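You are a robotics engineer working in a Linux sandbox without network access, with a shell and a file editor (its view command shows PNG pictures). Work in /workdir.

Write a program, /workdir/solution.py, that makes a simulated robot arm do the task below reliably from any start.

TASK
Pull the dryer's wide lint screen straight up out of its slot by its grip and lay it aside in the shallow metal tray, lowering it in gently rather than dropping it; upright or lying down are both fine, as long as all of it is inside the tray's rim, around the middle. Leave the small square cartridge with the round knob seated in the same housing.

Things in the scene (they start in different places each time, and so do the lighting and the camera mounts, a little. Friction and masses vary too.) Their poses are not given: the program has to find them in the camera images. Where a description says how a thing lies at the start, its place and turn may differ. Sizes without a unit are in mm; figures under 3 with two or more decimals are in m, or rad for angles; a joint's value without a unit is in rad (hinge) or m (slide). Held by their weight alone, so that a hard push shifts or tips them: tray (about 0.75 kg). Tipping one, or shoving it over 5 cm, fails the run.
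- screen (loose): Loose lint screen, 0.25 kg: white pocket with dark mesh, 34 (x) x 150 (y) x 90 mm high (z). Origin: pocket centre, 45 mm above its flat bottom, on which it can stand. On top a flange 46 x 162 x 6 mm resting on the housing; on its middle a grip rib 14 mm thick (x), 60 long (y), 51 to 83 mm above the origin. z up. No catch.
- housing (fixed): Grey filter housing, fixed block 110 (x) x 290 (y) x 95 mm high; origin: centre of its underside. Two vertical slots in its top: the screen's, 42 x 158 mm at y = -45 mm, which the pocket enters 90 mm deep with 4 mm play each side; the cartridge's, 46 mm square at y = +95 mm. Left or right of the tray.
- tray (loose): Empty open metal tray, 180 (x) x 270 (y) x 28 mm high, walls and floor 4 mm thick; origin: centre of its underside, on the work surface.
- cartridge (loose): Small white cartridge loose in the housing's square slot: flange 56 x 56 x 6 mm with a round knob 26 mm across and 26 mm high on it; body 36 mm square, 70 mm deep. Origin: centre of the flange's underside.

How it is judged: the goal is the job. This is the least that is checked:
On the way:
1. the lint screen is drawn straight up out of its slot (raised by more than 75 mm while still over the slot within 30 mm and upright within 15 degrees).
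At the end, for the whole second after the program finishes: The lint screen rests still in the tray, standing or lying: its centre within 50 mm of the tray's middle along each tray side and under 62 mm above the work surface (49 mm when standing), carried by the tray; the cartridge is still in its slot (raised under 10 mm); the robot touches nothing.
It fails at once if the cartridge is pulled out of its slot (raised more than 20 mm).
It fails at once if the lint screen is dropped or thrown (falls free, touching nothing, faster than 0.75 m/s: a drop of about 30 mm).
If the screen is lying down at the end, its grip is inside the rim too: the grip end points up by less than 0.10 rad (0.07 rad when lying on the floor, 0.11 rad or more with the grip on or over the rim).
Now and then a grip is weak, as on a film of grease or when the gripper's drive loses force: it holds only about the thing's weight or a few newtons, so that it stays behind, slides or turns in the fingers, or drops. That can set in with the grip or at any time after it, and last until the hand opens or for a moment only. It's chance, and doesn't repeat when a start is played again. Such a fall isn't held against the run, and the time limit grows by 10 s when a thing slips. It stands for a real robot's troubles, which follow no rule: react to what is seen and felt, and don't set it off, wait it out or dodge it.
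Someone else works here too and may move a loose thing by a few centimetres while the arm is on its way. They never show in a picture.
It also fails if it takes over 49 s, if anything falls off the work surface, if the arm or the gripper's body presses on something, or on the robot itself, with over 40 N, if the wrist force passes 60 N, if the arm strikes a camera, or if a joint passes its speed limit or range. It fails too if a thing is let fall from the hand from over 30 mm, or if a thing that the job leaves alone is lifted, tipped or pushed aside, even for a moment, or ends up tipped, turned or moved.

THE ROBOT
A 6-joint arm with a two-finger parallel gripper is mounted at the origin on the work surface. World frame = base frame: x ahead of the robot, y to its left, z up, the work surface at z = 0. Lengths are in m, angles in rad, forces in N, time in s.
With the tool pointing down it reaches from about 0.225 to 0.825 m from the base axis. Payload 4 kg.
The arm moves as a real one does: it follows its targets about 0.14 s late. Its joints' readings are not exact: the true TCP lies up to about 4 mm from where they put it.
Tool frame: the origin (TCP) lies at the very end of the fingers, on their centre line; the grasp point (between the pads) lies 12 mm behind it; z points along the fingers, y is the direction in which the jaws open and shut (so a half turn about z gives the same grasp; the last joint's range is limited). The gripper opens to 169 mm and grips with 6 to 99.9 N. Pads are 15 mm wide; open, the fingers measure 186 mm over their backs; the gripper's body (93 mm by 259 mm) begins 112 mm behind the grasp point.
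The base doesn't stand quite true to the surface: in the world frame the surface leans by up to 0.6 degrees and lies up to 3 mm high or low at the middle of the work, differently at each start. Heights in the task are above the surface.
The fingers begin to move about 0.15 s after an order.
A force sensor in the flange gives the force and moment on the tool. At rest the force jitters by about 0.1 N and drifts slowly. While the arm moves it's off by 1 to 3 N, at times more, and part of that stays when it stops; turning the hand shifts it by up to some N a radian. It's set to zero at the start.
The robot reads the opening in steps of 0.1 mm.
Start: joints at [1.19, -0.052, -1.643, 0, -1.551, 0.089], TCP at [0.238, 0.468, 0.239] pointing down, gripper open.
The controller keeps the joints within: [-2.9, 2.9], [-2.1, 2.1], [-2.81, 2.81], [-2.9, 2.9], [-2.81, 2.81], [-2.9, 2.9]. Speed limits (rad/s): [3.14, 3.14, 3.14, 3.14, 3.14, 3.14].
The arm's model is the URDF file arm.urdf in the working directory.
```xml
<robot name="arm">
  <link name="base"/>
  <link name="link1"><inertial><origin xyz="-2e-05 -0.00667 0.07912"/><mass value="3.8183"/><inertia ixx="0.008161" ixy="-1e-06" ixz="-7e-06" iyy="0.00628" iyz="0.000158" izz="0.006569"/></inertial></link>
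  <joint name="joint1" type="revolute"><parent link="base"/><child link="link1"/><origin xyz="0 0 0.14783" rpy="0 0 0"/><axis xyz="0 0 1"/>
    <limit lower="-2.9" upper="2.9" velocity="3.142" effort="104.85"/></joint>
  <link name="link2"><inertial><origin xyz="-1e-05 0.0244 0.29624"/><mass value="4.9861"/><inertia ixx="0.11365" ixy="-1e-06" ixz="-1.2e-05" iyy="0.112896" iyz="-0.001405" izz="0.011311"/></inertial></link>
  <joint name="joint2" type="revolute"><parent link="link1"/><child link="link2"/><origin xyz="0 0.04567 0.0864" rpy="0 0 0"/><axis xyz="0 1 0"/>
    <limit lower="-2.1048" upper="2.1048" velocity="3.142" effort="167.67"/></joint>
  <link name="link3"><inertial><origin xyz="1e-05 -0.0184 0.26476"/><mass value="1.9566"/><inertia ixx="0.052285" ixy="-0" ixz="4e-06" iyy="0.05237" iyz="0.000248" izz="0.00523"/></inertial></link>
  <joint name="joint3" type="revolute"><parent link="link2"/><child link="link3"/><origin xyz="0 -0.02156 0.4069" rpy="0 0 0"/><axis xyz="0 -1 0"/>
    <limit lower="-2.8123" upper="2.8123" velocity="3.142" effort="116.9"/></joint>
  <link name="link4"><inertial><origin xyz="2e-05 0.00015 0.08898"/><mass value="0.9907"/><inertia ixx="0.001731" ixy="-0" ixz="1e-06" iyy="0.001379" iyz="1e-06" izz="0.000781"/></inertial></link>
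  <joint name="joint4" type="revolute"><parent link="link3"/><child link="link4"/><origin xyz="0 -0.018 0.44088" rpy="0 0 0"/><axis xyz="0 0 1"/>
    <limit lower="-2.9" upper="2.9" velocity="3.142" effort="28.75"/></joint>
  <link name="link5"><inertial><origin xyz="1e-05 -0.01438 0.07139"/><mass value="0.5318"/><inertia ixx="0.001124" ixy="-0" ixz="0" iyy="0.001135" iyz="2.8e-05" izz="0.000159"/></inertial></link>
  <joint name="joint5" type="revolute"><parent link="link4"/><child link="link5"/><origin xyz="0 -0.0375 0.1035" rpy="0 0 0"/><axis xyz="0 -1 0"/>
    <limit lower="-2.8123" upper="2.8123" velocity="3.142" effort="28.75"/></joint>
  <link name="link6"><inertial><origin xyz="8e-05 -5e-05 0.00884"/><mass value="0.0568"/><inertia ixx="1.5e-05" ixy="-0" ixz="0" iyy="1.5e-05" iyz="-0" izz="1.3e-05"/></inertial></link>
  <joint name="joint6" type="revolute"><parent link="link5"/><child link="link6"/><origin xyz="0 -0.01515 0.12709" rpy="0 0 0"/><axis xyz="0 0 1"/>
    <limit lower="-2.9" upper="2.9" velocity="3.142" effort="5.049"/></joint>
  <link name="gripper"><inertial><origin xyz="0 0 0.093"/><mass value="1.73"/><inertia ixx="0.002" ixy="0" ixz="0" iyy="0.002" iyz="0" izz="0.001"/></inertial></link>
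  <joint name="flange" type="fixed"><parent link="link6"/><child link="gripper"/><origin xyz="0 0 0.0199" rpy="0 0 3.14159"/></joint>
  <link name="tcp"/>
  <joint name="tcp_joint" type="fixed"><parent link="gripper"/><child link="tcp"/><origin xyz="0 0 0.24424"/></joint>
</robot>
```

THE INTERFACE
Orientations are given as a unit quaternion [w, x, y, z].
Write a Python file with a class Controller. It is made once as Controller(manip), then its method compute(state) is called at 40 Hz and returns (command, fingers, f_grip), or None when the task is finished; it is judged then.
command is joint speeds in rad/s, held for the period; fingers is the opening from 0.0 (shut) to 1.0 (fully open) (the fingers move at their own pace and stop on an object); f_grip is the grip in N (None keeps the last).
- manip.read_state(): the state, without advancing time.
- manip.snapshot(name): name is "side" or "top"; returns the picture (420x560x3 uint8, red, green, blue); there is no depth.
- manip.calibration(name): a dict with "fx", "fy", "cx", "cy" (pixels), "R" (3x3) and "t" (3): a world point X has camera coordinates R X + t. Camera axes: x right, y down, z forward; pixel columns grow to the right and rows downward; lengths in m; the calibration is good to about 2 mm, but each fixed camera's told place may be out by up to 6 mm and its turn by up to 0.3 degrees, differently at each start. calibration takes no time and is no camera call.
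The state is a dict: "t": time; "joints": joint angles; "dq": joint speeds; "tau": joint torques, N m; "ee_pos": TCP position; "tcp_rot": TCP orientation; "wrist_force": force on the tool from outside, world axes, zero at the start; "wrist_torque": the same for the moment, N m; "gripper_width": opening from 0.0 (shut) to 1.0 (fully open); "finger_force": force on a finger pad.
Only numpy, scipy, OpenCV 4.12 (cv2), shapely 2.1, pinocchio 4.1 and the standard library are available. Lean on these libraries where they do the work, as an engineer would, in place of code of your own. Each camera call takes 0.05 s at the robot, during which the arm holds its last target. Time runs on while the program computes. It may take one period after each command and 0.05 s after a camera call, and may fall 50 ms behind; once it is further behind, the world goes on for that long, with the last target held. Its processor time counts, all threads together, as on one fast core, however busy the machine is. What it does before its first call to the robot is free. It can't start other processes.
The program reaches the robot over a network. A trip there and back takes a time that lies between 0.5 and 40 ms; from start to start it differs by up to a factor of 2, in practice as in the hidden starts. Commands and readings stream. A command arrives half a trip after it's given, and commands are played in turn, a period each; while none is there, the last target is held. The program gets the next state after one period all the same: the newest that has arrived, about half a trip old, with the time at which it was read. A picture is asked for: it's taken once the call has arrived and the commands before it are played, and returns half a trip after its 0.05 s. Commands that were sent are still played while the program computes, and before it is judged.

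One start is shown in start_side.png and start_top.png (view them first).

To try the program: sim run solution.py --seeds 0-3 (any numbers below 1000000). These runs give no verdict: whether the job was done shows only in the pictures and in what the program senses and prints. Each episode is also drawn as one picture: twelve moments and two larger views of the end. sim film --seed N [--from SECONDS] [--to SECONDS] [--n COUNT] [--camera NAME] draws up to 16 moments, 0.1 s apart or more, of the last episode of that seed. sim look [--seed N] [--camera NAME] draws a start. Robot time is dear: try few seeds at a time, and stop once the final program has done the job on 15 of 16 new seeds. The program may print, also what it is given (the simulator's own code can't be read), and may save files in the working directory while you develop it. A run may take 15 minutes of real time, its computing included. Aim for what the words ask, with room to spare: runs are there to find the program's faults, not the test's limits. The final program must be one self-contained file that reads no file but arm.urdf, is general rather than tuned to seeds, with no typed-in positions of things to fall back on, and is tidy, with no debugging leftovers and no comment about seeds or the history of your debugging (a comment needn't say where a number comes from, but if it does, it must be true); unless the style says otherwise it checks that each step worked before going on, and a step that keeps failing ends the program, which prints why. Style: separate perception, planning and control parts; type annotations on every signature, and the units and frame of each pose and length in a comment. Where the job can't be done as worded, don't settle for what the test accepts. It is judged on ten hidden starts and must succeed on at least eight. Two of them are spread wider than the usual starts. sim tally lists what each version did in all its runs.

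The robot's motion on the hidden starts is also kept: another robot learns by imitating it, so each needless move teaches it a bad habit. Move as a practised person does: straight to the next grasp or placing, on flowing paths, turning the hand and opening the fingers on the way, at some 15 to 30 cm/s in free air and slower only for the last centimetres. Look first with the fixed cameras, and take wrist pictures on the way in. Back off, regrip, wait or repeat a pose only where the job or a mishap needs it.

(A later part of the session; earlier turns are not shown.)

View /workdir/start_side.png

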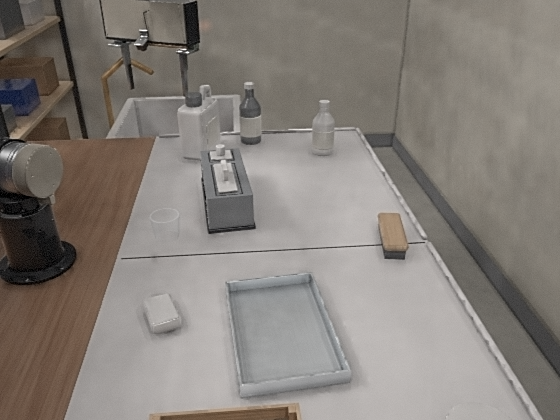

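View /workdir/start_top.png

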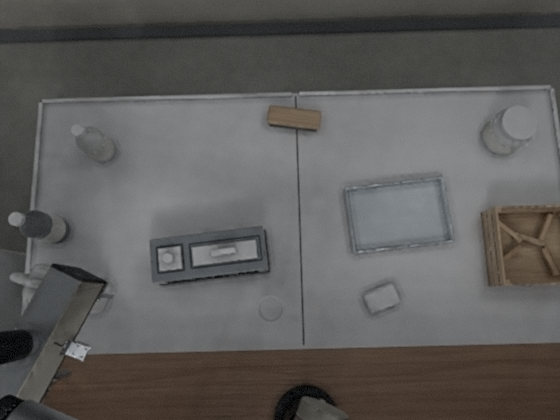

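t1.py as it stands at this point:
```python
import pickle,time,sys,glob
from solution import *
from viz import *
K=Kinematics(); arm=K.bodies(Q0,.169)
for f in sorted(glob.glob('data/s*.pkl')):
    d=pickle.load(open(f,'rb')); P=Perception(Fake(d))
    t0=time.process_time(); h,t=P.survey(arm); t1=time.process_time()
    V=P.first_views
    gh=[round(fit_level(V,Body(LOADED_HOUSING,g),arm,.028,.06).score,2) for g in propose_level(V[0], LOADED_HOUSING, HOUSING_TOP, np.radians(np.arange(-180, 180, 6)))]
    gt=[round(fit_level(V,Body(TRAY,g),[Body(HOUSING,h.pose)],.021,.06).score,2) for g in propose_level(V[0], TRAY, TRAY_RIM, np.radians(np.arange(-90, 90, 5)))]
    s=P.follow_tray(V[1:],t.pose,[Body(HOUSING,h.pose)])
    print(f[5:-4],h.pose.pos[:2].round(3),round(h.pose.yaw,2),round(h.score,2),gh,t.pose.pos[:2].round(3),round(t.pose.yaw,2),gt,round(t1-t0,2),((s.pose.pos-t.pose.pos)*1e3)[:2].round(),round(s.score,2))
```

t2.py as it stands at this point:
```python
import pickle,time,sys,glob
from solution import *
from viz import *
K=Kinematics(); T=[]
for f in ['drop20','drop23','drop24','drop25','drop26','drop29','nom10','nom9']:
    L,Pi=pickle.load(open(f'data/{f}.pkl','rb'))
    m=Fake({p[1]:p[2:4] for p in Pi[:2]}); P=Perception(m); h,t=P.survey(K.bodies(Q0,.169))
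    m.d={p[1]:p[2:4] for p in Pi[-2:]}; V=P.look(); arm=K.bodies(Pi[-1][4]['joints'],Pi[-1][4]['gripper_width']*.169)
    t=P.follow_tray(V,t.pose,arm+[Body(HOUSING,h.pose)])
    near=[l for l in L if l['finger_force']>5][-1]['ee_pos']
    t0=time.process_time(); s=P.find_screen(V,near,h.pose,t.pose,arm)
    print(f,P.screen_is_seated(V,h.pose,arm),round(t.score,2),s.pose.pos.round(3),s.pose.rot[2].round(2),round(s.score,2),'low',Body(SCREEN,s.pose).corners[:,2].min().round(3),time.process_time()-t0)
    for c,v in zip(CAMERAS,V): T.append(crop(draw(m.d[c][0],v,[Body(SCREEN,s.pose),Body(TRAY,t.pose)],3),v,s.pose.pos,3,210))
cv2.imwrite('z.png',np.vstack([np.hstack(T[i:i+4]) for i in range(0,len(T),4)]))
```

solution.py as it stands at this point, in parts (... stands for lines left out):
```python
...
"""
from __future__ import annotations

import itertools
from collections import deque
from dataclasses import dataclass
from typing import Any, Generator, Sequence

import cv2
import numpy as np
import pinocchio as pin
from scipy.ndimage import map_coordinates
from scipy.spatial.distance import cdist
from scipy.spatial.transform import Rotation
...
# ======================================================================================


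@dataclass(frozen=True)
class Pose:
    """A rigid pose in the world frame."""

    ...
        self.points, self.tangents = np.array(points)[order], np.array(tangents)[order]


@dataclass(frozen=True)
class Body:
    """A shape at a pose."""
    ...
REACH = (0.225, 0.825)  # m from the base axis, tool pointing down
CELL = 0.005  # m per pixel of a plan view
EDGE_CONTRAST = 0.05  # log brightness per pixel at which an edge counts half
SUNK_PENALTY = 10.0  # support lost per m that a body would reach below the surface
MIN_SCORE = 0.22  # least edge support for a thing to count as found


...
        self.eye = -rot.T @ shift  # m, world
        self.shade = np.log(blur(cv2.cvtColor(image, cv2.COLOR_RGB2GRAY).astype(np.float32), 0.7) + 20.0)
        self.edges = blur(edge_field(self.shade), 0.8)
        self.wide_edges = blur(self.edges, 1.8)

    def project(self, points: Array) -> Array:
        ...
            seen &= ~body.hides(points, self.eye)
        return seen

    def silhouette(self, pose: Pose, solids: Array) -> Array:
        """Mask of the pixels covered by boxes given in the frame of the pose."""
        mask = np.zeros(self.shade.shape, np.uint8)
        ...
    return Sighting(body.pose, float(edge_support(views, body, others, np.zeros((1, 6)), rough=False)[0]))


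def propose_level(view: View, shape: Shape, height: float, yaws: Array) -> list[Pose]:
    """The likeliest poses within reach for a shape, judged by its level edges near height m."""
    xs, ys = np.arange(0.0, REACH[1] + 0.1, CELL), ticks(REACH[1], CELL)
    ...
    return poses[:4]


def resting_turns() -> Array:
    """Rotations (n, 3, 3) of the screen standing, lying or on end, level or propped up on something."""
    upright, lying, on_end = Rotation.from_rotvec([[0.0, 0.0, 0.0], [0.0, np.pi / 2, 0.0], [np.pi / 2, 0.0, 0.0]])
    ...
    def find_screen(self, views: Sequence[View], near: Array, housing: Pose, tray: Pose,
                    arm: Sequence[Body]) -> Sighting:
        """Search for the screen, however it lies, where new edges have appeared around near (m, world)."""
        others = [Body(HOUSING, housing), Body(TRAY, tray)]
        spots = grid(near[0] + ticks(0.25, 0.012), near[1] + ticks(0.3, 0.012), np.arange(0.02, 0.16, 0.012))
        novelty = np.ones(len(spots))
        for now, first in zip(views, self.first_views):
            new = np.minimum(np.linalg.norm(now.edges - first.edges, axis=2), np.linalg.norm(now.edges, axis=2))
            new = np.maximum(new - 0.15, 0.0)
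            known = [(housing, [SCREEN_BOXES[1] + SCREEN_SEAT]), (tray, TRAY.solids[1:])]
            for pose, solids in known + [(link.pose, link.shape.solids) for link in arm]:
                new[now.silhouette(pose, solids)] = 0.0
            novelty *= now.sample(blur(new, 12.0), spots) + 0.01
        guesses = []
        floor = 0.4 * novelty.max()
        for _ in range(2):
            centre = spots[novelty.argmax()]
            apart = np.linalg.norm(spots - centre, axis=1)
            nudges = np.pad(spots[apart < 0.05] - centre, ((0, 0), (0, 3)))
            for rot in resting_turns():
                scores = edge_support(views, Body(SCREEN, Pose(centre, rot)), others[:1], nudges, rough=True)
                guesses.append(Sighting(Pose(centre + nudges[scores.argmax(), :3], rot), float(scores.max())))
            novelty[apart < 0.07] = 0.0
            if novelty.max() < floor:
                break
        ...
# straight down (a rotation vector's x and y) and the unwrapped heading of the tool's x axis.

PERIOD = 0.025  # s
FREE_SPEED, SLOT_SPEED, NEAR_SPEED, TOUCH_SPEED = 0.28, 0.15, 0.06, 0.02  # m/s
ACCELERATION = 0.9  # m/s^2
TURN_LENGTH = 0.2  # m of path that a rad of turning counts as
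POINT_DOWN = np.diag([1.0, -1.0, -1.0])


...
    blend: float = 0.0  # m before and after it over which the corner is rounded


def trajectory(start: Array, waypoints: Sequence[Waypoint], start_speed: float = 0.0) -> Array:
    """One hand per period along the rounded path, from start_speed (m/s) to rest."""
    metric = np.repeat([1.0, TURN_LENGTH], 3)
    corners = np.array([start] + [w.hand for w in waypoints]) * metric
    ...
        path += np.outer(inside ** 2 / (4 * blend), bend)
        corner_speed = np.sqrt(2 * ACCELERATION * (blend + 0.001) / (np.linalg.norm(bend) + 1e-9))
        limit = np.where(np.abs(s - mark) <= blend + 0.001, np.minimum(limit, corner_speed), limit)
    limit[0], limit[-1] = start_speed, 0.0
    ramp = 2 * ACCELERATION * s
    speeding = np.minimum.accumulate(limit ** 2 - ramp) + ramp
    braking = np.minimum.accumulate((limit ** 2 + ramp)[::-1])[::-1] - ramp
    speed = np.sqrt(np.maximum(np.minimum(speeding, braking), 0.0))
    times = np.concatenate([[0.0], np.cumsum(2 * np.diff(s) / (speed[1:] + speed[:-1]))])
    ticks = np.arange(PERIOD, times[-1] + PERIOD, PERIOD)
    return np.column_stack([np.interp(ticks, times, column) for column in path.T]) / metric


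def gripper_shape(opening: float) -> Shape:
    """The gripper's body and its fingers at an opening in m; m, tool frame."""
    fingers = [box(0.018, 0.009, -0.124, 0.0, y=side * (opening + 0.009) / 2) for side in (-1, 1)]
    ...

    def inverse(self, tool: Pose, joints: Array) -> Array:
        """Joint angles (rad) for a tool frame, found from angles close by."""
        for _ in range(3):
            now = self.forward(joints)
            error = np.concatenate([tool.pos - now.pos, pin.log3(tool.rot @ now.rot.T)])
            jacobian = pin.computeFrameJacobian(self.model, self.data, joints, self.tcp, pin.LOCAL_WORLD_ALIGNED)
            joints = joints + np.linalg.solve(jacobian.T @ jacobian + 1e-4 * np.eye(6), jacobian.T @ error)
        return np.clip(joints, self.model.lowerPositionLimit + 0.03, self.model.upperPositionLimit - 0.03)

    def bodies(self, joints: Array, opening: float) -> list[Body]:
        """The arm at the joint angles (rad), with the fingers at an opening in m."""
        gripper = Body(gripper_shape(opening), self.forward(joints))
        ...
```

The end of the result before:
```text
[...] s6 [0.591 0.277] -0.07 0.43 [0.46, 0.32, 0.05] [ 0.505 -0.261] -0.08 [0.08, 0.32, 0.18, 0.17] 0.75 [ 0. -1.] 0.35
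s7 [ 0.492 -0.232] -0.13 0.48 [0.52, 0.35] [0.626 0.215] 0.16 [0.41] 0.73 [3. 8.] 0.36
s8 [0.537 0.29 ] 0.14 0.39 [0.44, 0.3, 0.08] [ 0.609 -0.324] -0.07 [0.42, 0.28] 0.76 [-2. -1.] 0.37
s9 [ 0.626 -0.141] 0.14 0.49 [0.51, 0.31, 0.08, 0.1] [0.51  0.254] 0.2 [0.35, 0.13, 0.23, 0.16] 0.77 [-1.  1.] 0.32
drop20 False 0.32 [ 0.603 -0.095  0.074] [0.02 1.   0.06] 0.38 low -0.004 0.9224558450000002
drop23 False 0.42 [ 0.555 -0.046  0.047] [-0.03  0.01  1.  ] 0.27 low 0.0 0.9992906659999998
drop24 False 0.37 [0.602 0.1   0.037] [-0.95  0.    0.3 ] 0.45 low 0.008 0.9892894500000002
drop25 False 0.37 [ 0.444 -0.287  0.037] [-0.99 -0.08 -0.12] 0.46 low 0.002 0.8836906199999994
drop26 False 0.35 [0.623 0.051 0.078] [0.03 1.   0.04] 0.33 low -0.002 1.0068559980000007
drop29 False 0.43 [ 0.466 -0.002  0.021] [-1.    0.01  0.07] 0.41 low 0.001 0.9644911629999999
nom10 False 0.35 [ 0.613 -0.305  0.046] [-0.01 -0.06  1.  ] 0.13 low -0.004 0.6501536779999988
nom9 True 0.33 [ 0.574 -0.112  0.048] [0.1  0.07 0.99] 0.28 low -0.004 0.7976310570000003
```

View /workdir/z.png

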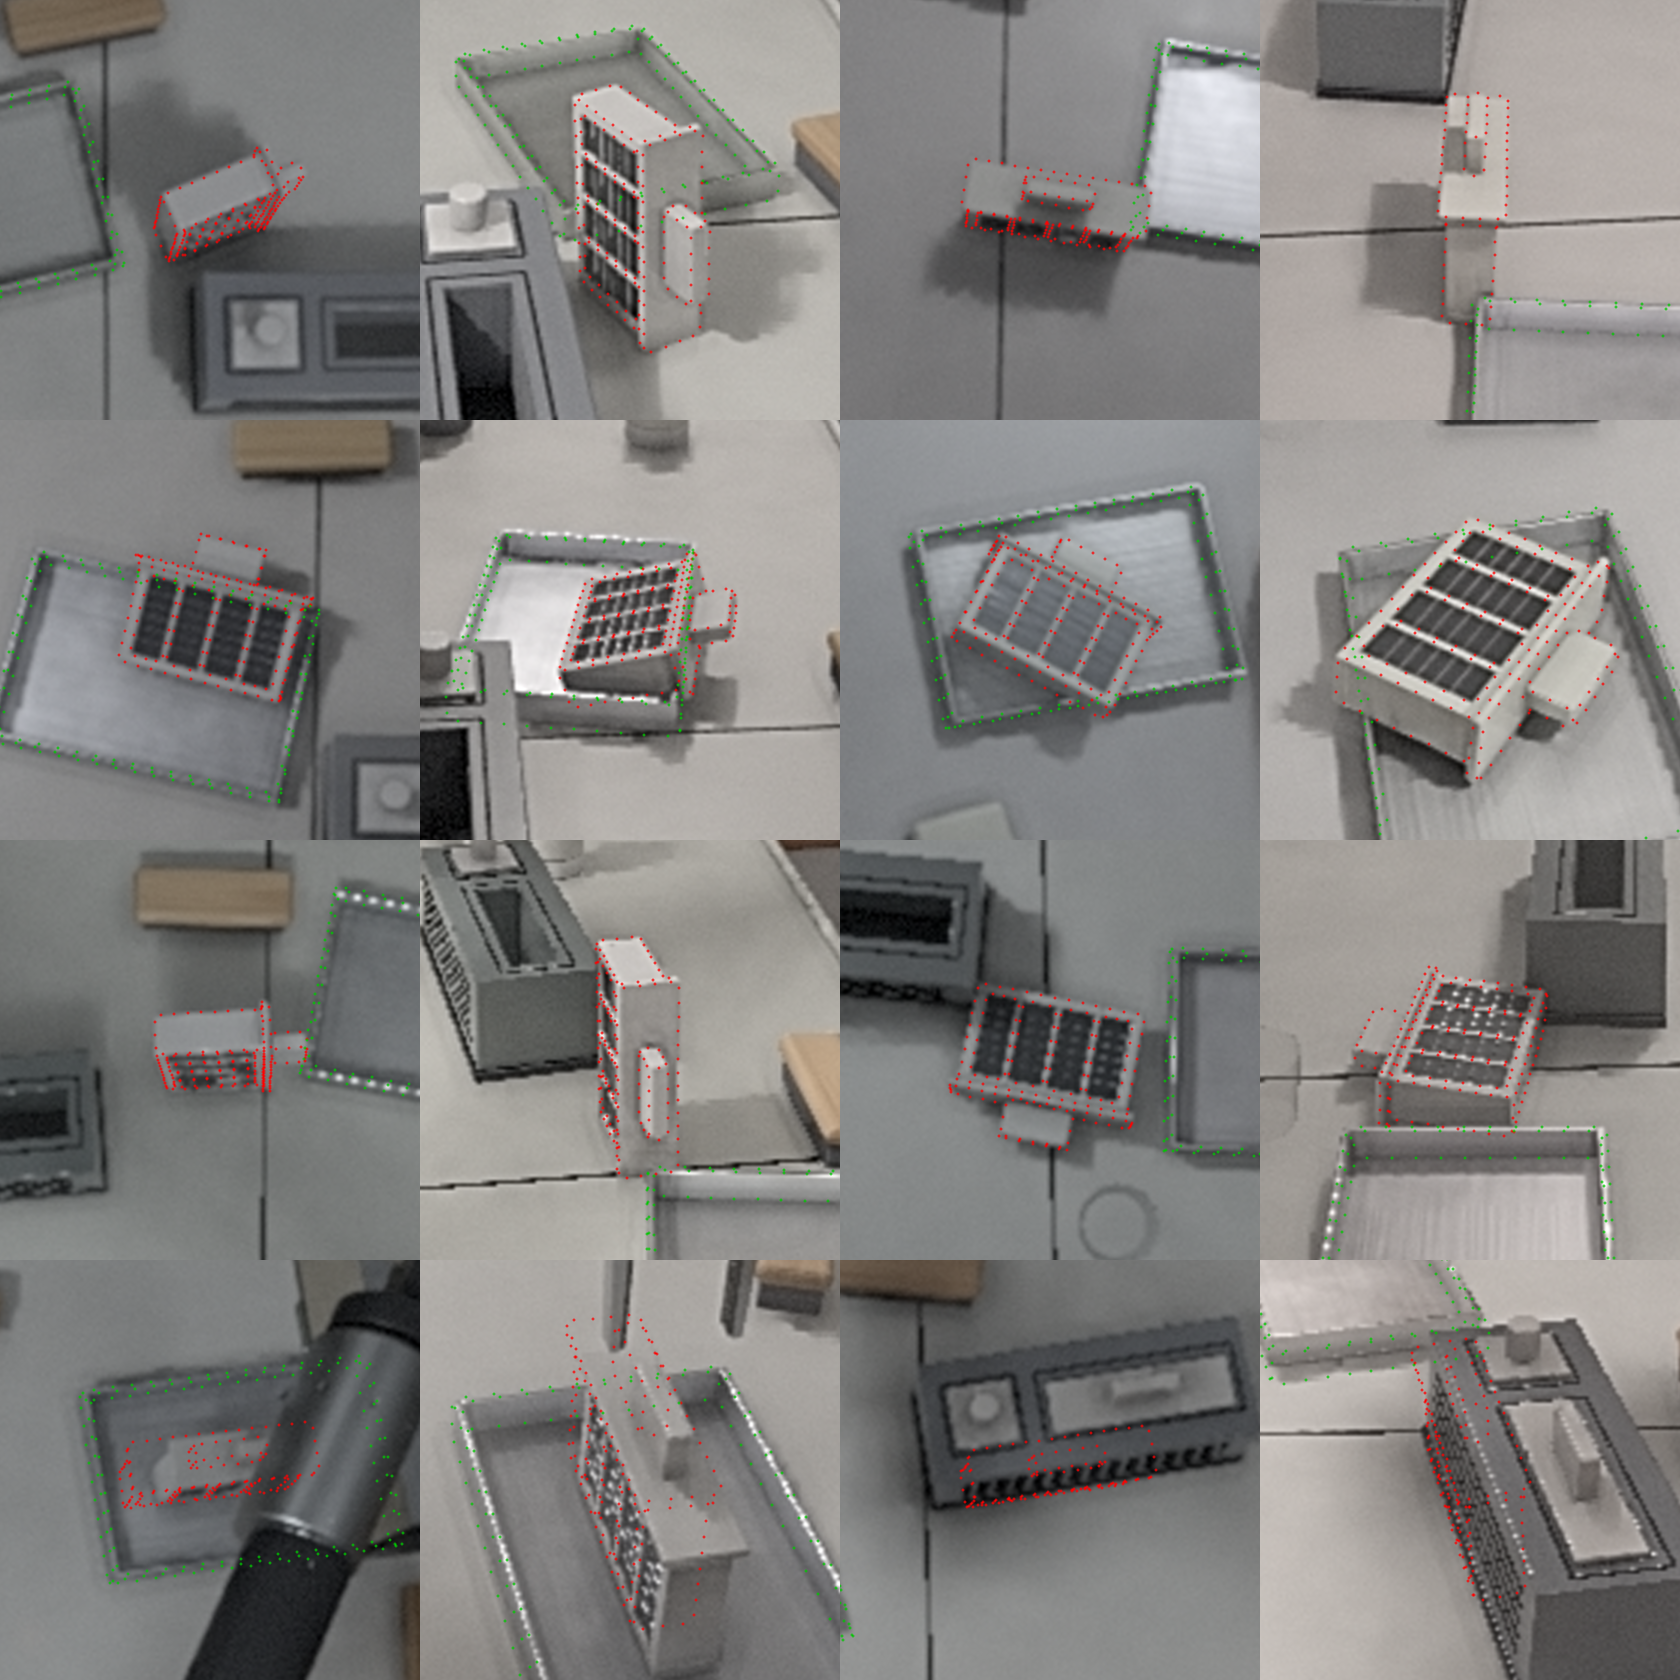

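```bash
cd /workdir; python - <<'E'
s=open('p_head.py').read()
s=s.replace("import itertools\n","import copy\nimport itertools\n").replace("from scipy.ndimage","from scipy import fft\nfrom scipy.ndimage").replace("from typing","from functools import lru_cache\nfrom typing")
open('p_head.py','w').write(s)
s=open('p_perc.py').read()
a=s.index("def propose_level"); b=s.index("def resting_turns")
s=s[:a]+'''def propose_level(view: View, shape: Shape, height: float, yaws: Array, others: Sequence[Body]) -> list[Pose]:
    """The likeliest poses within reach for a shape, judged by its level edges near height m."""
    xs, ys = CELL * np.arange(192), CELL * np.arange(-160, 160)  # m, world: the surface ahead of the base
    cells = grid(xs, ys, [height]).reshape(len(ys), len(xs), 3)
    plan, taken = (cv2.remap(image, view.project(cells), None, cv2.INTER_LINEAR, borderMode=cv2.BORDER_REPLICATE)
                   for image in (view.shade, view.silhouette(others)))
    spectrum = fft.fft2(blur(edge_field(plan), 0.8).view(np.complex64)[..., 0] * (taken == 0))
    radius = np.linalg.norm(cells[..., :2], axis=2)
    reachable = ((radius > REACH[0]) & (radius < REACH[1])).astype(np.uint8)
    level = (np.abs(shape.points[:, 2] - height) < 0.004) & (shape.tangents[:, 2] == 0)
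    peaks = []
    for yaw in yaws:
        turned = Pose.level(0.0, 0.0, 0.0, yaw)
        u, v = np.round(turned.to_world(shape.points[level])[:, :2] / CELL).astype(int).T
        du, dv, _ = turned.to_world(shape.tangents[level]).T
        kernel = np.zeros(plan.shape, np.complex64)
        np.add.at(kernel, (v, u), (du + 1j * dv) ** 2)
        match = fft.ifft2(spectrum * fft.fft2(kernel).conj()).real.copy()
        for _ in range(2):
            _, score, _, (column, row) = cv2.minMaxLoc(match, reachable)
            peaks.append(Sighting(Pose.level(xs[column], ys[row], 0.0, yaw), score))
            cv2.circle(match, (column, row), round(0.1 / CELL), 0.0, cv2.FILLED)
    peaks = best_of(peaks, len(peaks))
    poses = [peaks[0].pose]
    for peak in peaks:
        new = all(np.linalg.norm(peak.pose.pos - p.pos) > 0.03 or np.cos(peak.pose.yaw - p.yaw) < 0.9 for p in poses)
        if new and peak.score > 0.65 * peaks[0].score:
            poses.append(peak.pose)
    return poses[:6]


'''+s[b:]
a=s.index("    def silhouette"); b=s.index("@dataclass(frozen=True)\nclass Sighting")
s=s[:a]+'''    def silhouette(self, bodies: Sequence[Body]) -> Array:
        """Mask of the pixels that the bodies cover."""
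        mask = np.zeros(self.shade.shape, np.uint8)
        for body in bodies:
            for corners in self.project(body.corners).reshape(-1, 8, 2):
                cv2.fillConvexPoly(mask, cv2.convexHull(corners).round().astype(np.int32), 1)
        return cv2.dilate(mask, np.ones((5, 5)))

    def new_since(self, earlier: View, known: Sequence[Body]) -> View:
        """This view with only those edges that have appeared since the earlier one, off the known bodies."""
        change = np.linalg.norm(self.edges - earlier.edges, axis=2) / (np.linalg.norm(self.edges, axis=2) + 0.02)
        view = copy.copy(self)
        view.edges = self.edges * (np.minimum(change, 1.0) * (self.silhouette(known) == 0))[..., None]
        view.wide_edges = blur(view.edges, WIDE_BLUR)
        return view


'''+s[b:]
s=s.replace("blur(self.edges, 1.8)","blur(self.edges, WIDE_BLUR)").replace("SUNK_PENALTY = ","WIDE_BLUR = 1.8  # pixels by which edges are widened for rough searches\nSUNK_PENALTY = ")
s=s.replace("180, 6)))","180, 6)), arm)").replace("90, 5)))","90, 5)), others)")
s=s.replace("MIN_SCORE = 0.22  # least edge support for a thing to count as found","MIN_HOUSING_SCORE, MIN_TRAY_SCORE, MIN_SCREEN_SCORE = 0.27, 0.2, 0.15  # least edge support to count as found")
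a=s.index("        others = [Body(HOUSING, housing), Body(TRAY, tray)]"); b=s.index("        guesses = []\n        floor")
s=s[:a]+'''        others = [Body(HOUSING, housing), Body(TRAY, tray)]
        views = [now.new_since(first, arm) for now, first in zip(views, self.first_views)]
        spots = grid(near[0] + ticks(0.25, 0.012), near[1] + ticks(0.3, 0.012), np.arange(0.02, 0.16, 0.012))
        emptied_slot = Body(Shape([SCREEN_BOXES[1] + SCREEN_SEAT]), housing)
        rim = Body(Shape(list(TRAY.solids[1:])), tray)
        novelty = np.ones(len(spots))
        for view in views:
            strength = np.maximum(np.linalg.norm(view.edges, axis=2) - 0.15, 0.0)
            novelty *= view.sample(blur(strength * (view.silhouette([emptied_slot, rim]) == 0), 12.0), spots) + 0.01
'''+s[b:]
s=s.replace("for _ in range(2):\n            centre","for _ in range(3):\n            centre").replace("novelty[apart < 0.07]","novelty[apart < 0.06]")
open('p_perc.py','w').write(s)

s=open('p_plan.py').read()
s=s.replace('''start_speed: float = 0.0) -> Array:
    """One hand per period along the rounded path, from start_speed (m/s) to rest."""''','''start_speed: float = 0.0, end_speed: float = 0.0) -> Array:
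    """One hand per period along the rounded path; the speeds at its ends are in m/s."""''').replace("= start_speed, 0.0","= start_speed, end_speed")
s=s.replace("    ticks = np.arange(PERIOD","    moments = np.arange(PERIOD").replace("np.interp(ticks,","np.interp(moments,")
s=s.replace("0.28, 0.15, 0.06, 0.02","0.28, 0.15, 0.05, 0.02").replace("def gripper_shape","@lru_cache\ndef gripper_shape")
s=s.replace('''    def bodies(self''','''    def trace(self, joints: Array, hands: Sequence[Array]) -> Array | None:
        """Joint angles (rad) after going from hand to hand, or None if the arm can't do that smoothly."""
        for hand in np.concatenate([np.linspace(a, b, 12)[1:] for a, b in zip(hands, hands[1:])]):
            tool = hand_pose(hand)
            joints = self.inverse(tool, joints)
            reached = self.forward(joints)
            missed = np.linalg.norm(reached.pos - tool.pos) > 0.002 or np.abs(reached.rot - tool.rot).max() > 0.02
            if missed or abs(joints[4]) < MIN_WRIST_BEND:
                return None
        return joints

    def bodies(self''')
s=s.replace("POINT_DOWN = ",'''MIN_WRIST_BEND = 0.25  # rad of joint 5, to stay off the wrist's singularity
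MAX_TILT = 1.0  # rad of the tool from straight down
TRAVEL_HEIGHT, ASIDE_HEIGHT = 0.22, 0.30  # m, world, of the empty hand on its way and when making room for a look
CARRY_HEIGHT, HOP_HEIGHT = 0.155, 0.07  # m, world, of the screen's underside over the housing and within the tray
HOVER = 0.045  # m above the placing hand where the last look is taken and the lowering begins
LYING_TILT = 0.066  # rad by which the flange props up the grip end of the lying screen
POINT_DOWN = ''')
s+='''
@dataclass(frozen=True, eq=False)
class Grasp:
    """A way to hold the screen."""

    tool: Pose  # the tool frame; m, screen frame
    width: float  # m between the pads when holding
    opening: float  # m between the pads on the way in
    force: float  # N
    face: int  # 0: held by the rib, put down standing; +-1: held by its edges, put down with that x face up
    cost: float  # how much less it is liked than the plain grasp of the rib


def list_grasps() -> list[Grasp]:
    """The plain grasp of the rib, then those for a screen that has fallen."""
    x, y, z = np.eye(3)
    # Each hold: grasp point (m, screen frame), approach, jaw axis, width (m), face, cost.
    holds = [(0.072 * z, -z, x, RIB_THICKNESS, 0, 0.0)]
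    for face, (height, cost) in itertools.product((1, -1), ((0.004, 0.1), (0.010, 0.4))):
        level = face * height * x
        holds += [(level + 0.019 * z + along * y, -face * x, z, 0.128, face, cost + 15 * abs(along))
                  for along in (0.0, 0.016, -0.016)]
        holds += [(level + 0.003 * z + along * y, -face * x, z, 0.096, face, cost + 0.6) for along in (0.052, -0.052)]
        holds += [(level + 0.008 * z, -face * x, y, 0.150, face, cost + 0.5)]
    grasps = []
    for (point, approach, jaw, width, face, cost), pitch, (spare, dislike) in itertools.product(
            holds, (0.0, 0.35, -0.35, 0.62, -0.62, 0.79, -0.79, 0.95, -0.95), ((0.036, 0.0), (0.019, 0.4))):
        if width + spare <= FULL_OPENING + 1e-9:
            ahead = Rotation.from_rotvec(pitch * jaw).apply(approach)
            tool = Pose(point + PAD_DEPTH * ahead, np.column_stack([np.cross(jaw, ahead), jaw, ahead]))
            force = HANGING_GRIP if face == 0 and pitch == 0 else FIRM_GRIP
            grasps.append(Grasp(tool, width, width + spare, force, face, cost + dislike + pitch ** 2))
    return grasps


GRASPS = list_grasps()


@dataclass(frozen=True)
class Transfer:
    """One pick and place."""

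    grasp: Grasp
    pick: Array  # hand
    place: Array  # hand
    rest: Pose  # the screen once put down; m, tray frame
    carry_height: float  # m, world, of the TCP


def resting_pose(face: int, yaw: float) -> Pose:
    """The screen lengthwise in the tray's middle, standing (face 0) or with an x face up; m, tray frame."""
    rot = Rotation.from_euler("yz", [-face * (np.pi / 2 - LYING_TILT), yaw]).as_matrix()
    corners = SCREEN.corners @ rot.T
    low, high = corners.min(axis=0), corners.max(axis=0)
    return Pose(np.append(-(low + high)[:2] / 2, TRAY_WALL - low[2]), rot)


def rests_in_tray(screen: Pose, tray: Pose) -> bool:
    """Whether the screen stands or lies flat on the tray's floor, around the middle and inside the rim."""
    centre = tray.to_body(screen.pos)
    room = (TRAY_HOLLOW[1, :2] - np.abs(tray.to_body(Body(SCREEN, screen).corners)[:, :2])).reshape(3, -1).min(axis=1)
    standing = screen.rot[2, 2] > np.cos(0.15)
    lying = abs(screen.rot[2, 2] - LYING_TILT) < 0.1 and abs(screen.rot[2, 1]) < 0.08
    # A pocket on the rim would show as a tilt. The grip hardly would, so it has to be well inside.
    inside = room.min() > -0.004 and room[2] > 0.005
    return bool((standing or lying) and inside and np.abs(centre[:2]).max() < 0.04 and centre[2] < 0.06)


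def clearance(grasp: Grasp, tool: Pose, obstacles: Sequence[Body]) -> float:
    """Least distance in m from the open gripper at a tool frame to the obstacles and the surface."""
    points = tool.to_world(gripper_shape(grasp.opening).points)
    return min(points[:, 2].min(), *(obstacle.distance(points) for obstacle in obstacles))


def plan_transfer(arm: Kinematics, joints: Array, hand: Array, screen: Pose, housing: Pose, tray: Pose,
                  grasps: Sequence[Grasp]) -> Transfer | None:
    """The most natural way to bring the screen into the tray that is free and within reach."""
    obstacles = [Body(HOUSING, housing), Body(TRAY, tray)]
    options = []
    for grasp in grasps:
        tool = screen.carrying(grasp.tool)
        tilt = np.arccos(np.clip(-tool.rot[2, 2], -1.0, 1.0))
        if tilt > MAX_TILT or (room := clearance(grasp, tool, obstacles)) < 0.0:
            continue
        for flip, yaw in itertools.product((1, [-1, -1, 1]), (0.0, np.pi)):
            rest = resting_pose(grasp.face, yaw)
            ends = (tool, tray.carrying(rest).carrying(grasp.tool))
            if clearance(grasp, ends[1], obstacles[:1]) < 0.005:
                continue
            pick, place = (as_hand(Pose(end.pos, end.rot * flip), np.arctan2(end.pos[1], end.pos[0])) for end in ends)
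            turning = abs(pick[5] - hand[5]) + 2 * abs(place[5] - pick[5])
            cost = grasp.cost + tilt ** 2 + 0.08 * turning + 150 * max(0.008 - room, 0.0)
            options.append((cost, grasp, pick, place, rest))
    over_tray = (np.abs(tray.to_body(screen.pos)[:2]) < TRAY_HOLLOW[1, :2]).all()
    hop = over_tray and obstacles[0].distance(screen.pos[None]) > 0.12
    for _, grasp, pick, place, rest in sorted(options, key=lambda option: option[0]):
        held = grasp.tool.to_body(SCREEN.corners)
        hanging = max(-(held @ hand_pose(between).rot[2]).min() for between in np.linspace(pick, place, 5))
        height = max(hanging + (HOP_HEIGHT if hop else CARRY_HEIGHT), pick[2] + 0.05)
        if arm.trace(joints, [hand, pick, at_height(pick, height), at_height(place, height), place]) is not None:
            return Transfer(grasp, pick, place, rest, height)
    return None


def backed_off(hand: Array, distance: float) -> Array:
    """The hand drawn back along its fingers by a distance in m."""
    return shifted(hand, -distance * hand_pose(hand).rot[:, 2])


def approach_path(hand: Array, pick: Array) -> list[Waypoint]:
    """Over to the screen and down around it."""
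    path = [Waypoint(backed_off(pick, 0.028), FREE_SPEED, 0.01), Waypoint(pick, NEAR_SPEED)]
    if np.linalg.norm(hand[:2] - pick[:2]) < 0.02 and np.abs(hand[3:] - pick[3:]).max() < 0.1:
        return path if hand[2] > path[0].hand[2] else path[1:]
    entry = backed_off(pick, 0.11)
    if entry[2] > TRAVEL_HEIGHT - 0.02:
        return [Waypoint(entry, FREE_SPEED, 0.07), *path]
    return [Waypoint(at_height(entry, TRAVEL_HEIGHT), FREE_SPEED, 0.05), Waypoint(entry, FREE_SPEED, 0.03), *path]


def carry_path(hand: Array, transfer: Transfer) -> list[Waypoint]:
    """Straight up, across, and down to just above the tray."""
    lift = transfer.carry_height - hand[2]
    hover = shifted(transfer.place, HOVER * UP)
    return [Waypoint(shifted(hand, 0.6 * lift * UP), SLOT_SPEED),
            Waypoint(shifted(hand, lift * UP), FREE_SPEED, 0.26 * lift),
            Waypoint(at_height(hover, transfer.carry_height), FREE_SPEED, 0.6 * (transfer.carry_height - hover[2])),
            Waypoint(hover, FREE_SPEED)]


def lowering_path(hand: Array, place: Array) -> list[Waypoint]:
    """Down onto the tray's floor, slowest where the touch is expected and on past it."""
    path = [Waypoint(shifted(place, 0.007 * UP), NEAR_SPEED), Waypoint(shifted(place, -0.025 * UP), TOUCH_SPEED)]
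    if np.linalg.norm(hand[:2] - place[:2]) > 0.003:
        return [Waypoint(shifted(place, (HOVER - 0.008) * UP), SLOT_SPEED, 0.008), *path]
    return [waypoint for waypoint in path[:1] if waypoint.hand[2] < hand[2]] + path[1:]


def aside_path(arm: Kinematics, joints: Array, hand: Array, spot: Array, views: Sequence[View]) -> list[Waypoint]:
    """The shortest move that lets the cameras see the surface around a spot (m, world)."""
    area = grid(spot[0] + ticks(0.15, 0.05), spot[1] + ticks(0.2, 0.05), [0.02, 0.12])
    raised = at_height(hand, max(hand[2], TRAVEL_HEIGHT))
    options = [(np.inf, raised)]
    for radius, swing in itertools.product((0.38, 0.5), (0.5, 0.75, 1.0, -0.6, -0.9)):
        bearing = np.clip(np.arctan2(spot[1], spot[0]) + swing, -1.2, 1.4)
        heading = np.clip(hand[5], bearing - 2.5, bearing + 2.5)
        aside = np.array([radius * np.cos(bearing), radius * np.sin(bearing), ASIDE_HEIGHT, 0.0, 0.0, heading])
        if (there := arm.trace(joints, [hand, aside])) is not None:
            hidden = 1.0 - np.mean([view.sees(area, arm.bodies(there, FULL_OPENING)) for view in views])
            options.append((np.linalg.norm(aside[:3] - hand[:3]) + 3 * hidden, aside))
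    rise = [Waypoint(raised, FREE_SPEED, 0.04)] if raised[2] > hand[2] + 0.01 else []
    return [*rise, Waypoint(min(options, key=lambda option: option[0])[1], FREE_SPEED)]

'''
s=s.replace("FREE_SPEED, SLOT","FULL_OPENING = 0.169  # m\nPAD_DEPTH = 0.012  # m from the grasp point to the TCP\nHANGING_GRIP, FIRM_GRIP = 25.0, 50.0  # N: with the screen hanging straight below the pads, and otherwise\nFREE_SPEED, SLOT",1)
open('p_plan.py','w').write(s)
E
cat > p_ctl.py <<'E'

# ======================================================================================
# Control
# ======================================================================================

MAX_ATTEMPTS = 5
MAX_JOINT_SPEED = 2.2  # rad/s
CLOSING_GRIP = 12.0  # N, until the hand is centred on what it holds
TOUCH_FORCE, BUMP_FORCE, SNAG_FORCE = 4.5, 9.0, 25.0  # N: touching down, an open hand's bump, a carried screen's snag
CENTRING_DEADBAND, CENTRING_GAIN = 3.0, 0.003  # N; m/s per N
WIDTH_TOLERANCE = 0.006  # m
TRAY_MOVED = 0.012  # m by which the tray has to be out for the placing to be corrected

Steps = Generator[Array, None, Any]  # yields the target hand for each period


class Mishap(Exception):
    """A step went wrong and the fingers may be opened; the job can be tried again."""


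class Failure(Exception):
    """The job can't be finished."""


class Controller:
    """Runs the job, one target hand per period."""

    def __init__(self, manip: Any) -> None:
        self.arm = Kinematics()
        self.eyes = Perception(manip)
        self.steps = self._job()
        self.state: dict[str, Any] = {}
        self.forces: deque[Array] = deque(maxlen=32)  # the latest wrist forces; N, world
        self.joints = np.zeros(6)  # target, rad
        self.hand = np.zeros(6)  # target
        self.stride = np.zeros(6)  # the target hand's latest change per period
        self.opening = FULL_OPENING  # target, m
        self.grip = CLOSING_GRIP  # N
        self.housing: Pose  # world, once surveyed
        self.tray: Pose  # world, as last seen

    def compute(self, state: dict[str, Any]) -> tuple[Array, float, float] | None:
        """Joint speeds (rad/s), finger opening (0 to 1) and grip (N) for the next period; None when over."""
        if not self.state:
            self.joints = np.array(state["joints"])
            self.hand = as_hand(self.arm.forward(self.joints), self.joints[0] - self.joints[5])
        self.state = state
        self.forces.append(np.array(state["wrist_force"]))
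        try:
            hand = next(self.steps)
        except StopIteration:
            print("Done: the screen rests in the tray.")
            return None
        except Failure as failure:
            print(f"Giving up: {failure}.")
            return None
        speeds = (self.arm.inverse(hand_pose(hand), self.joints) - self.joints) / PERIOD
        speeds /= max(1.0, np.abs(speeds).max() / MAX_JOINT_SPEED)
        self.joints = self.joints + speeds * PERIOD
        self.stride, self.hand = hand - self.hand, hand
        return speeds, min(self.opening / FULL_OPENING, 1.0), self.grip

    # ---- The job ----

    def _job(self) -> Steps:
        yield from self._survey()
        seat = Pose(self.housing.to_world(SCREEN_SEAT), self.housing.rot)
        screen = seat
        missed: list[Grasp] = []
        for _ in range(MAX_ATTEMPTS):
            grasps = GRASPS[:1] if screen is seat else [grasp for grasp in GRASPS if grasp not in missed]
            transfer = plan_transfer(self.arm, self.joints, self.hand, screen, self.housing, self.tray, grasps)
            if transfer is None:
                raise Failure("the gripper can't get at the screen where it is")
            try:
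                missed.append(transfer.grasp)
                yield from self._approach(transfer)
                yield from self._close(transfer.grasp)
                missed.clear()
                yield from self._carry(transfer)
                yield from self._lower(transfer)
                yield from self._release(transfer.grasp)
                if self._is_placed(transfer):
                    return
                trouble = "the screen isn't seen resting in the tray's middle"
            except Mishap as mishap:
                trouble = str(mishap)
                yield from self._let_go(transfer)
            print(f"Looking again: {trouble}.")
            if screen is seat and self.eyes.screen_is_seated(self.eyes.look(), self.housing, self._arm_bodies()):
                continue
            screen = yield from self._find_screen()
            if rests_in_tray(screen, self.tray):
                return
        raise Failure(f"{MAX_ATTEMPTS} attempts failed, the last because {trouble}")

    def _survey(self) -> Steps:
        """Find the housing and the tray."""
        for _ in range(3):
            housing, tray = self.eyes.survey(self._arm_bodies())
            if housing.score >= MIN_HOUSING_SCORE and tray.score >= MIN_TRAY_SCORE:
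                self.housing, self.tray = housing.pose, tray.pose
                return
            yield self.hand
        raise Failure(f"the {'housing' if housing.score < MIN_HOUSING_SCORE else 'tray'} isn't to be seen")

    def _approach(self, transfer: Transfer) -> Steps:
        """Bring the open fingers around the screen."""
        self.opening, self.grip = transfer.grasp.opening, CLOSING_GRIP
        for hand in trajectory(self.hand, approach_path(self.hand, transfer.pick)):
            if np.linalg.norm(self._force_change()) > BUMP_FORCE:
                yield self._actual_hand()
                raise Mishap("the hand bumped into something")
            yield hand

    def _close(self, grasp: Grasp) -> Steps:
        """Close lightly, giving way along the jaws so as not to jam the screen, then grip."""
        self.opening = 0.0
        yield from self._hold(0.15)
        jaw, unloaded = hand_pose(self.hand).rot[:, 1], self.forces[-1]
        settled = 0
        for _ in range(round(1.5 / PERIOD)):
            push = (self.forces[-1] - unloaded) @ jaw
            excess = push - np.clip(push, -CENTRING_DEADBAND, CENTRING_DEADBAND)
            gripping = self._holds(grasp) and self.state["finger_force"] > 0.5
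            settled = settled + 1 if gripping and abs(excess) < 1.0 else 0
            if settled == 3:
                break
            yield shifted(self.hand, jaw * np.clip(CENTRING_GAIN * excess, -TOUCH_SPEED, TOUCH_SPEED) * PERIOD)
        if not self._holds(grasp):
            raise Mishap(f"the fingers closed to {1000 * self._width():.0f} mm, not {1000 * grasp.width:.0f} mm")
        self.grip = grasp.force

    def _carry(self, transfer: Transfer) -> Steps:
        """Draw the screen straight up and bring it over the tray."""
        start, unloaded = self.hand, np.median(self.forces, axis=0)
        for hand in trajectory(start, carry_path(start, transfer), end_speed=NEAR_SPEED):
            self._check_hold(transfer.grasp)
            if np.linalg.norm(self.forces[-1] - unloaded) > SNAG_FORCE:
                yield self._actual_hand()
                yield from trajectory(self.hand, [Waypoint(at_height(start, self.hand[2]), SLOT_SPEED)])
                yield from self._touch_down(transfer.grasp, start)
                raise Mishap("the screen snagged and was put back")
            yield hand

    def _lower(self, transfer: Transfer) -> Steps:
        """Check that the tray is still there and lower the screen until the tray's floor carries it."""
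        planned = self.tray
        self._check_tray()
        place = np.concatenate([self.tray.to_world(planned.to_body(transfer.place[:3])), transfer.place[3:]])
        place[5] += np.arcsin((planned.rot.T @ self.tray.rot)[1, 0])
        for _ in range(3):
            moment = np.array(self.state["wrist_torque"])
            yield from self._touch_down(transfer.grasp, place)
            # A standing screen is far from the rim: it touches early only if it has slid in the fingers.
            if transfer.grasp.face == 0 or self.hand[2] < place[2] + 0.014:
                return
            rim_side = -np.sign((self.state["wrist_torque"] - moment) @ self.tray.rot[:, 1])
            place = shifted(place, -0.012 * rim_side * self.tray.rot[:, 0])
            yield from trajectory(self.hand, [Waypoint(at_height(self.hand, place[2] + HOVER), SLOT_SPEED)])
        raise Failure("the screen keeps landing on the tray's rim")

    def _touch_down(self, grasp: Grasp, goal: Array) -> Steps:
        """Lower the held screen towards the goal hand until something carries it."""
        while True:
            speed = np.clip(-self.stride[2] / PERIOD, 0.0, NEAR_SPEED)
            for hand in trajectory(self.hand, lowering_path(self.hand, goal), start_speed=speed):
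                yield hand
                self._check_hold(grasp)
                if self._force_change()[2] > TOUCH_FORCE:
                    break
            else:
                raise Failure("nothing was felt under the screen")
            hanging = np.median(self.forces, axis=0)[2]
            yield at_height(self.hand, self.state["ee_pos"][2])
            if self.hand[2] < goal[2] + 0.008:
                return
            yield from self._hold(0.2)  # an early touch counts only if it lasts
            if self.forces[-1][2] > hanging + TOUCH_FORCE / 2:
                return

    def _release(self, grasp: Grasp) -> Steps:
        """Open the fingers and draw them clear of the screen."""
        yield from self._open(grasp.opening if grasp.face == 0 else grasp.width + 0.014)
        yield from trajectory(self.hand, [Waypoint(backed_off(self.hand, 0.07), FREE_SPEED)])

    def _let_go(self, transfer: Transfer) -> Steps:
        """After a mishap: come to rest with the fingers open and clear of the screen."""
        self.opening = transfer.grasp.opening
        stride = self.stride if self._width() < transfer.grasp.width - WIDTH_TOLERANCE else np.zeros(6)
        for share in np.linspace(1.0, 0.0, 8)[1:]:
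            yield self.hand + share * stride
        yield from self._open(self.opening)
        if min(np.linalg.norm(self.hand[:3] - end[:3]) for end in (transfer.pick, transfer.place)) < 0.035:
            yield from trajectory(self.hand, [Waypoint(backed_off(self.hand, 0.04), SLOT_SPEED)])

    def _open(self, opening: float) -> Steps:
        """Open the fingers to an opening in m, returning when they are nearly there."""
        self.opening = opening
        nearly = opening - max(0.003, 0.5 * (opening - self._width()))
        for _ in range(round(1.5 / PERIOD)):
            if self._width() > nearly:
                return
            yield self.hand
        raise Failure("the fingers don't open")

    def _hold(self, duration: float) -> Steps:
        """Keep the target for a duration in s."""
        yield from itertools.repeat(self.hand, round(duration / PERIOD))

    # ---- Looking ----

    def _check_tray(self) -> None:
        """Glance at the tray from the side; if it seems to have moved, measure it with both cameras."""
        others = [*self._arm_bodies(), Body(HOUSING, self.housing)]
        views: list[View] = []
        for name in reversed(CAMERAS):
            views += self.eyes.look([name])
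            seen = self.eyes.follow_tray(views, self.tray, others)
            if seen.score >= MIN_TRAY_SCORE and np.linalg.norm(seen.pose.pos - self.tray.pos) < TRAY_MOVED:
                return
        if seen.score >= MIN_TRAY_SCORE:
            self.tray = seen.pose

    def _is_placed(self, transfer: Transfer) -> bool:
        """Whether the screen is seen where it was put down, with the tray still around it."""
        views = self.eyes.look()
        others = [*self._arm_bodies(), Body(HOUSING, self.housing)]
        tray = self.eyes.follow_tray(views, self.tray, others)
        others.append(Body(TRAY, tray.pose))
        screen = fit_level(views, Body(SCREEN, self.tray.carrying(transfer.rest)), others, 0.021, 0.06)
        if transfer.grasp.face != 0:
            screen = fit_freely(views, Body(SCREEN, screen.pose), others, 0.004)
        return screen.score >= MIN_SCREEN_SCORE and rests_in_tray(screen.pose, tray.pose)

    def _find_screen(self) -> Steps:
        """Move out of the cameras' way and return the screen's pose (world); the tray's is renewed too."""
        spot = self.hand[:3]
        yield from trajectory(self.hand, aside_path(self.arm, self.joints, self.hand, spot, self.eyes.first_views))
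        for _ in range(3):
            yield from self._hold(0.15)
            views, arm = self.eyes.look(), self._arm_bodies()
            tray = self.eyes.follow_tray(views, self.tray, [*arm, Body(HOUSING, self.housing)])
            screen = self.eyes.find_screen(views, spot, self.housing, tray.pose, arm)
            if tray.score >= MIN_TRAY_SCORE and screen.score >= MIN_SCREEN_SCORE:
                self.tray = tray.pose
                return screen.pose
        raise Failure(f"the {'tray' if tray.score < MIN_TRAY_SCORE else 'screen'} isn't to be seen any more")

    # ---- Feeling ----

    def _arm_bodies(self) -> list[Body]:
        """The arm as it stands, for telling what it hides."""
        return self.arm.bodies(np.array(self.state["joints"]), round(self._width(), 3))

    def _actual_hand(self) -> Array:
        """The target hand, taken back to where the lagging arm is."""
        return np.concatenate([self.state["ee_pos"], self.hand[3:]])

    def _width(self) -> float:
        """The measured opening, m."""
        return self.state["gripper_width"] * FULL_OPENING

    def _force_change(self) -> Array:
        """The wrist force less its recent level; N, world."""
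        return self.forces[-1] - np.median(self.forces, axis=0)

    def _holds(self, grasp: Grasp) -> bool:
        """Whether the fingers stand as far apart as the grasp should keep them."""
        return abs(self._width() - grasp.width) < WIDTH_TOLERANCE

    def _check_hold(self, grasp: Grasp) -> None:
        """Raise a mishap if the fingers have closed on where the screen was."""
        if self._width() < grasp.width - WIDTH_TOLERANCE:
            raise Mishap("the screen slipped out of the fingers")
E
cat > mk.sh <<'E'
cat p_head.py <(echo) p_perc.py p_plan.py p_ctl.py > solution.py; cat solution.py p_log.py > dev.py
E
bash mk.sh; sed -i 's/180, 6)))/180, 6)),arm)/; s/90, 5)))/90, 5)),arm+[Body(LOADED_HOUSING,h.pose)])/' t1.py; export OPENBLAS_NUM_THREADS=1; python t1.py; python t2.py
```

```text
s0 [0.646 0.094] -0.24 0.47 [0.49, 0.35] [ 0.504 -0.297] 0.11 [0.37, 0.18] 0.16 [0. 0.] 0.4
s1 [ 0.586 -0.291] 0.22 0.48 [0.51, 0.36] [0.466 0.151] -0.05 [0.4] 0.13 [-1.  2.] 0.4
s10 [0.603 0.186] -0.17 0.44 [0.47, 0.33] [ 0.625 -0.34 ] 0.18 [0.37, 0.23] 0.12 [0. 0.] 0.4
s11 [0.387 0.297] -0.23 0.4 [0.45, 0.29] [ 0.459 -0.23 ] -0.17 [0.38] 0.12 [0. 0.] 0.36
s2 [0.5   0.128] -0.21 0.51 [0.54, 0.39, 0.31] [ 0.544 -0.204] -0.22 [0.5, 0.22, 0.33] 0.15 [1. 1.] 0.57
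s20 [ 0.488 -0.232] 0.01 0.44 [0.47, 0.3] [0.62  0.133] 0.25 [0.4] 0.12 [ 0. -2.] 0.38
s21 [0.594 0.183] -0.21 0.43 [0.46, 0.33] [ 0.44  -0.293] -0.2 [0.44, 0.24] 0.13 [-7.  2.] 0.44
s22 [ 0.642 -0.078] 0.07 0.45 [0.48, 0.33] [0.608 0.3  ] 0.16 [0.46] 0.12 [-1.  6.] 0.34
s23 [0.531 0.341] -0.19 0.4 [0.5, 0.36] [ 0.619 -0.27 ] -0.14 [0.43, 0.29, 0.27] 0.14 [1. 1.] 0.37
s24 [ 0.446 -0.154] 0.01 0.49 [0.51, 0.35] [0.566 0.15 ] -0.19 [0.4, 0.19] 0.13 [-1.  0.] 0.44
s25 [0.498 0.115] -0.06 0.41 [0.46, 0.32] [ 0.471 -0.315] 0.14 [0.42, 0.27] 0.13 [ 0. -2.] 0.38
s26 [0.547 0.296] 0.1 0.41 [0.47, 0.33] [ 0.687 -0.182] -0.17 [0.4] 0.12 [ 0. -1.] 0.38
s27 [ 0.681 -0.128] -0.09 0.47 [0.51, 0.38, 0.17, 0.16] [0.571 0.321] -0.15 [0.45] 0.13 [2. 2.] 0.44
s28 [0.6   0.256] -0.23 0.41 [0.49, 0.35] [ 0.599 -0.134] 0.22 [0.46] 0.12 [ 0. -2.] 0.39
s29 [0.583 0.205] -0.12 0.44 [0.52, 0.37] [ 0.457 -0.242] -0.06 [0.44, 0.22] 0.13 [0. 1.] 0.46
s3 [ 0.45  -0.134] 0.04 0.49 [0.53, 0.36] [0.558 0.205] -0.17 [0.48] 0.13 [ 0. -4.] 0.41
s4 [0.473 0.318] -0.21 0.4 [0.45, 0.31] [ 0.625 -0.277] -0.17 [0.31, 0.16] 0.13 [-1. -1.] 0.31
s5 [ 0.575 -0.255] -0.1 0.48 [0.49, 0.33] [0.555 0.341] -0.21 [0.41, 0.24] 0.13 [-14.   6.] 0.43
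s6 [0.591 0.277] -0.07 0.43 [0.46, 0.32] [ 0.504 -0.261] -0.09 [0.32, 0.32, 0.19, 0.18, 0.17] 0.15 [ 1. -1.] 0.35
s7 [ 0.492 -0.232] -0.13 0.48 [0.52, 0.35] [0.626 0.215] 0.16 [0.41] 0.12 [3. 8.] 0.36
s8 [0.537 0.29 ] 0.14 0.39 [0.44, 0.3] [ 0.609 -0.324] -0.07 [0.42, 0.28] 0.12 [-2. -1.] 0.37
s9 [ 0.626 -0.141] 0.14 0.49 [0.51, 0.31] [0.51  0.254] 0.2 [0.35, 0.23] 0.12 [-1.  1.] 0.32
drop20 False 0.32 [ 0.603 -0.095  0.075] [0.02 1.   0.06] 0.34 low -0.004 1.198321609
drop23 False 0.42 [ 0.555 -0.046  0.046] [ 0.02 -0.01  1.  ] 0.24 low 0.0 1.2513801100000002
drop24 False 0.37 [0.602 0.1   0.037] [-0.95 -0.    0.3 ] 0.39 low 0.007 1.219327286
drop25 False 0.37 [ 0.444 -0.287  0.037] [-0.99 -0.08 -0.12] 0.43 low 0.002 1.167005456
drop26 False 0.35 [0.623 0.051 0.077] [0.02 1.   0.04] 0.3 low -0.002 1.2991304680000004
drop29 False 0.43 [ 0.466 -0.001  0.021] [-1.    0.01  0.08] 0.38 low -0.001 1.2143909980000007
nom10 False 0.35 [ 0.613 -0.304  0.044] [-0.02 -0.04  1.  ] 0.12 low -0.004 0.6540471720000003
nom9 True 0.33 [ 0.577 -0.035  0.057] [-0.95 -0.29 -0.09] 0.09 low 0.008 1.062207506
```

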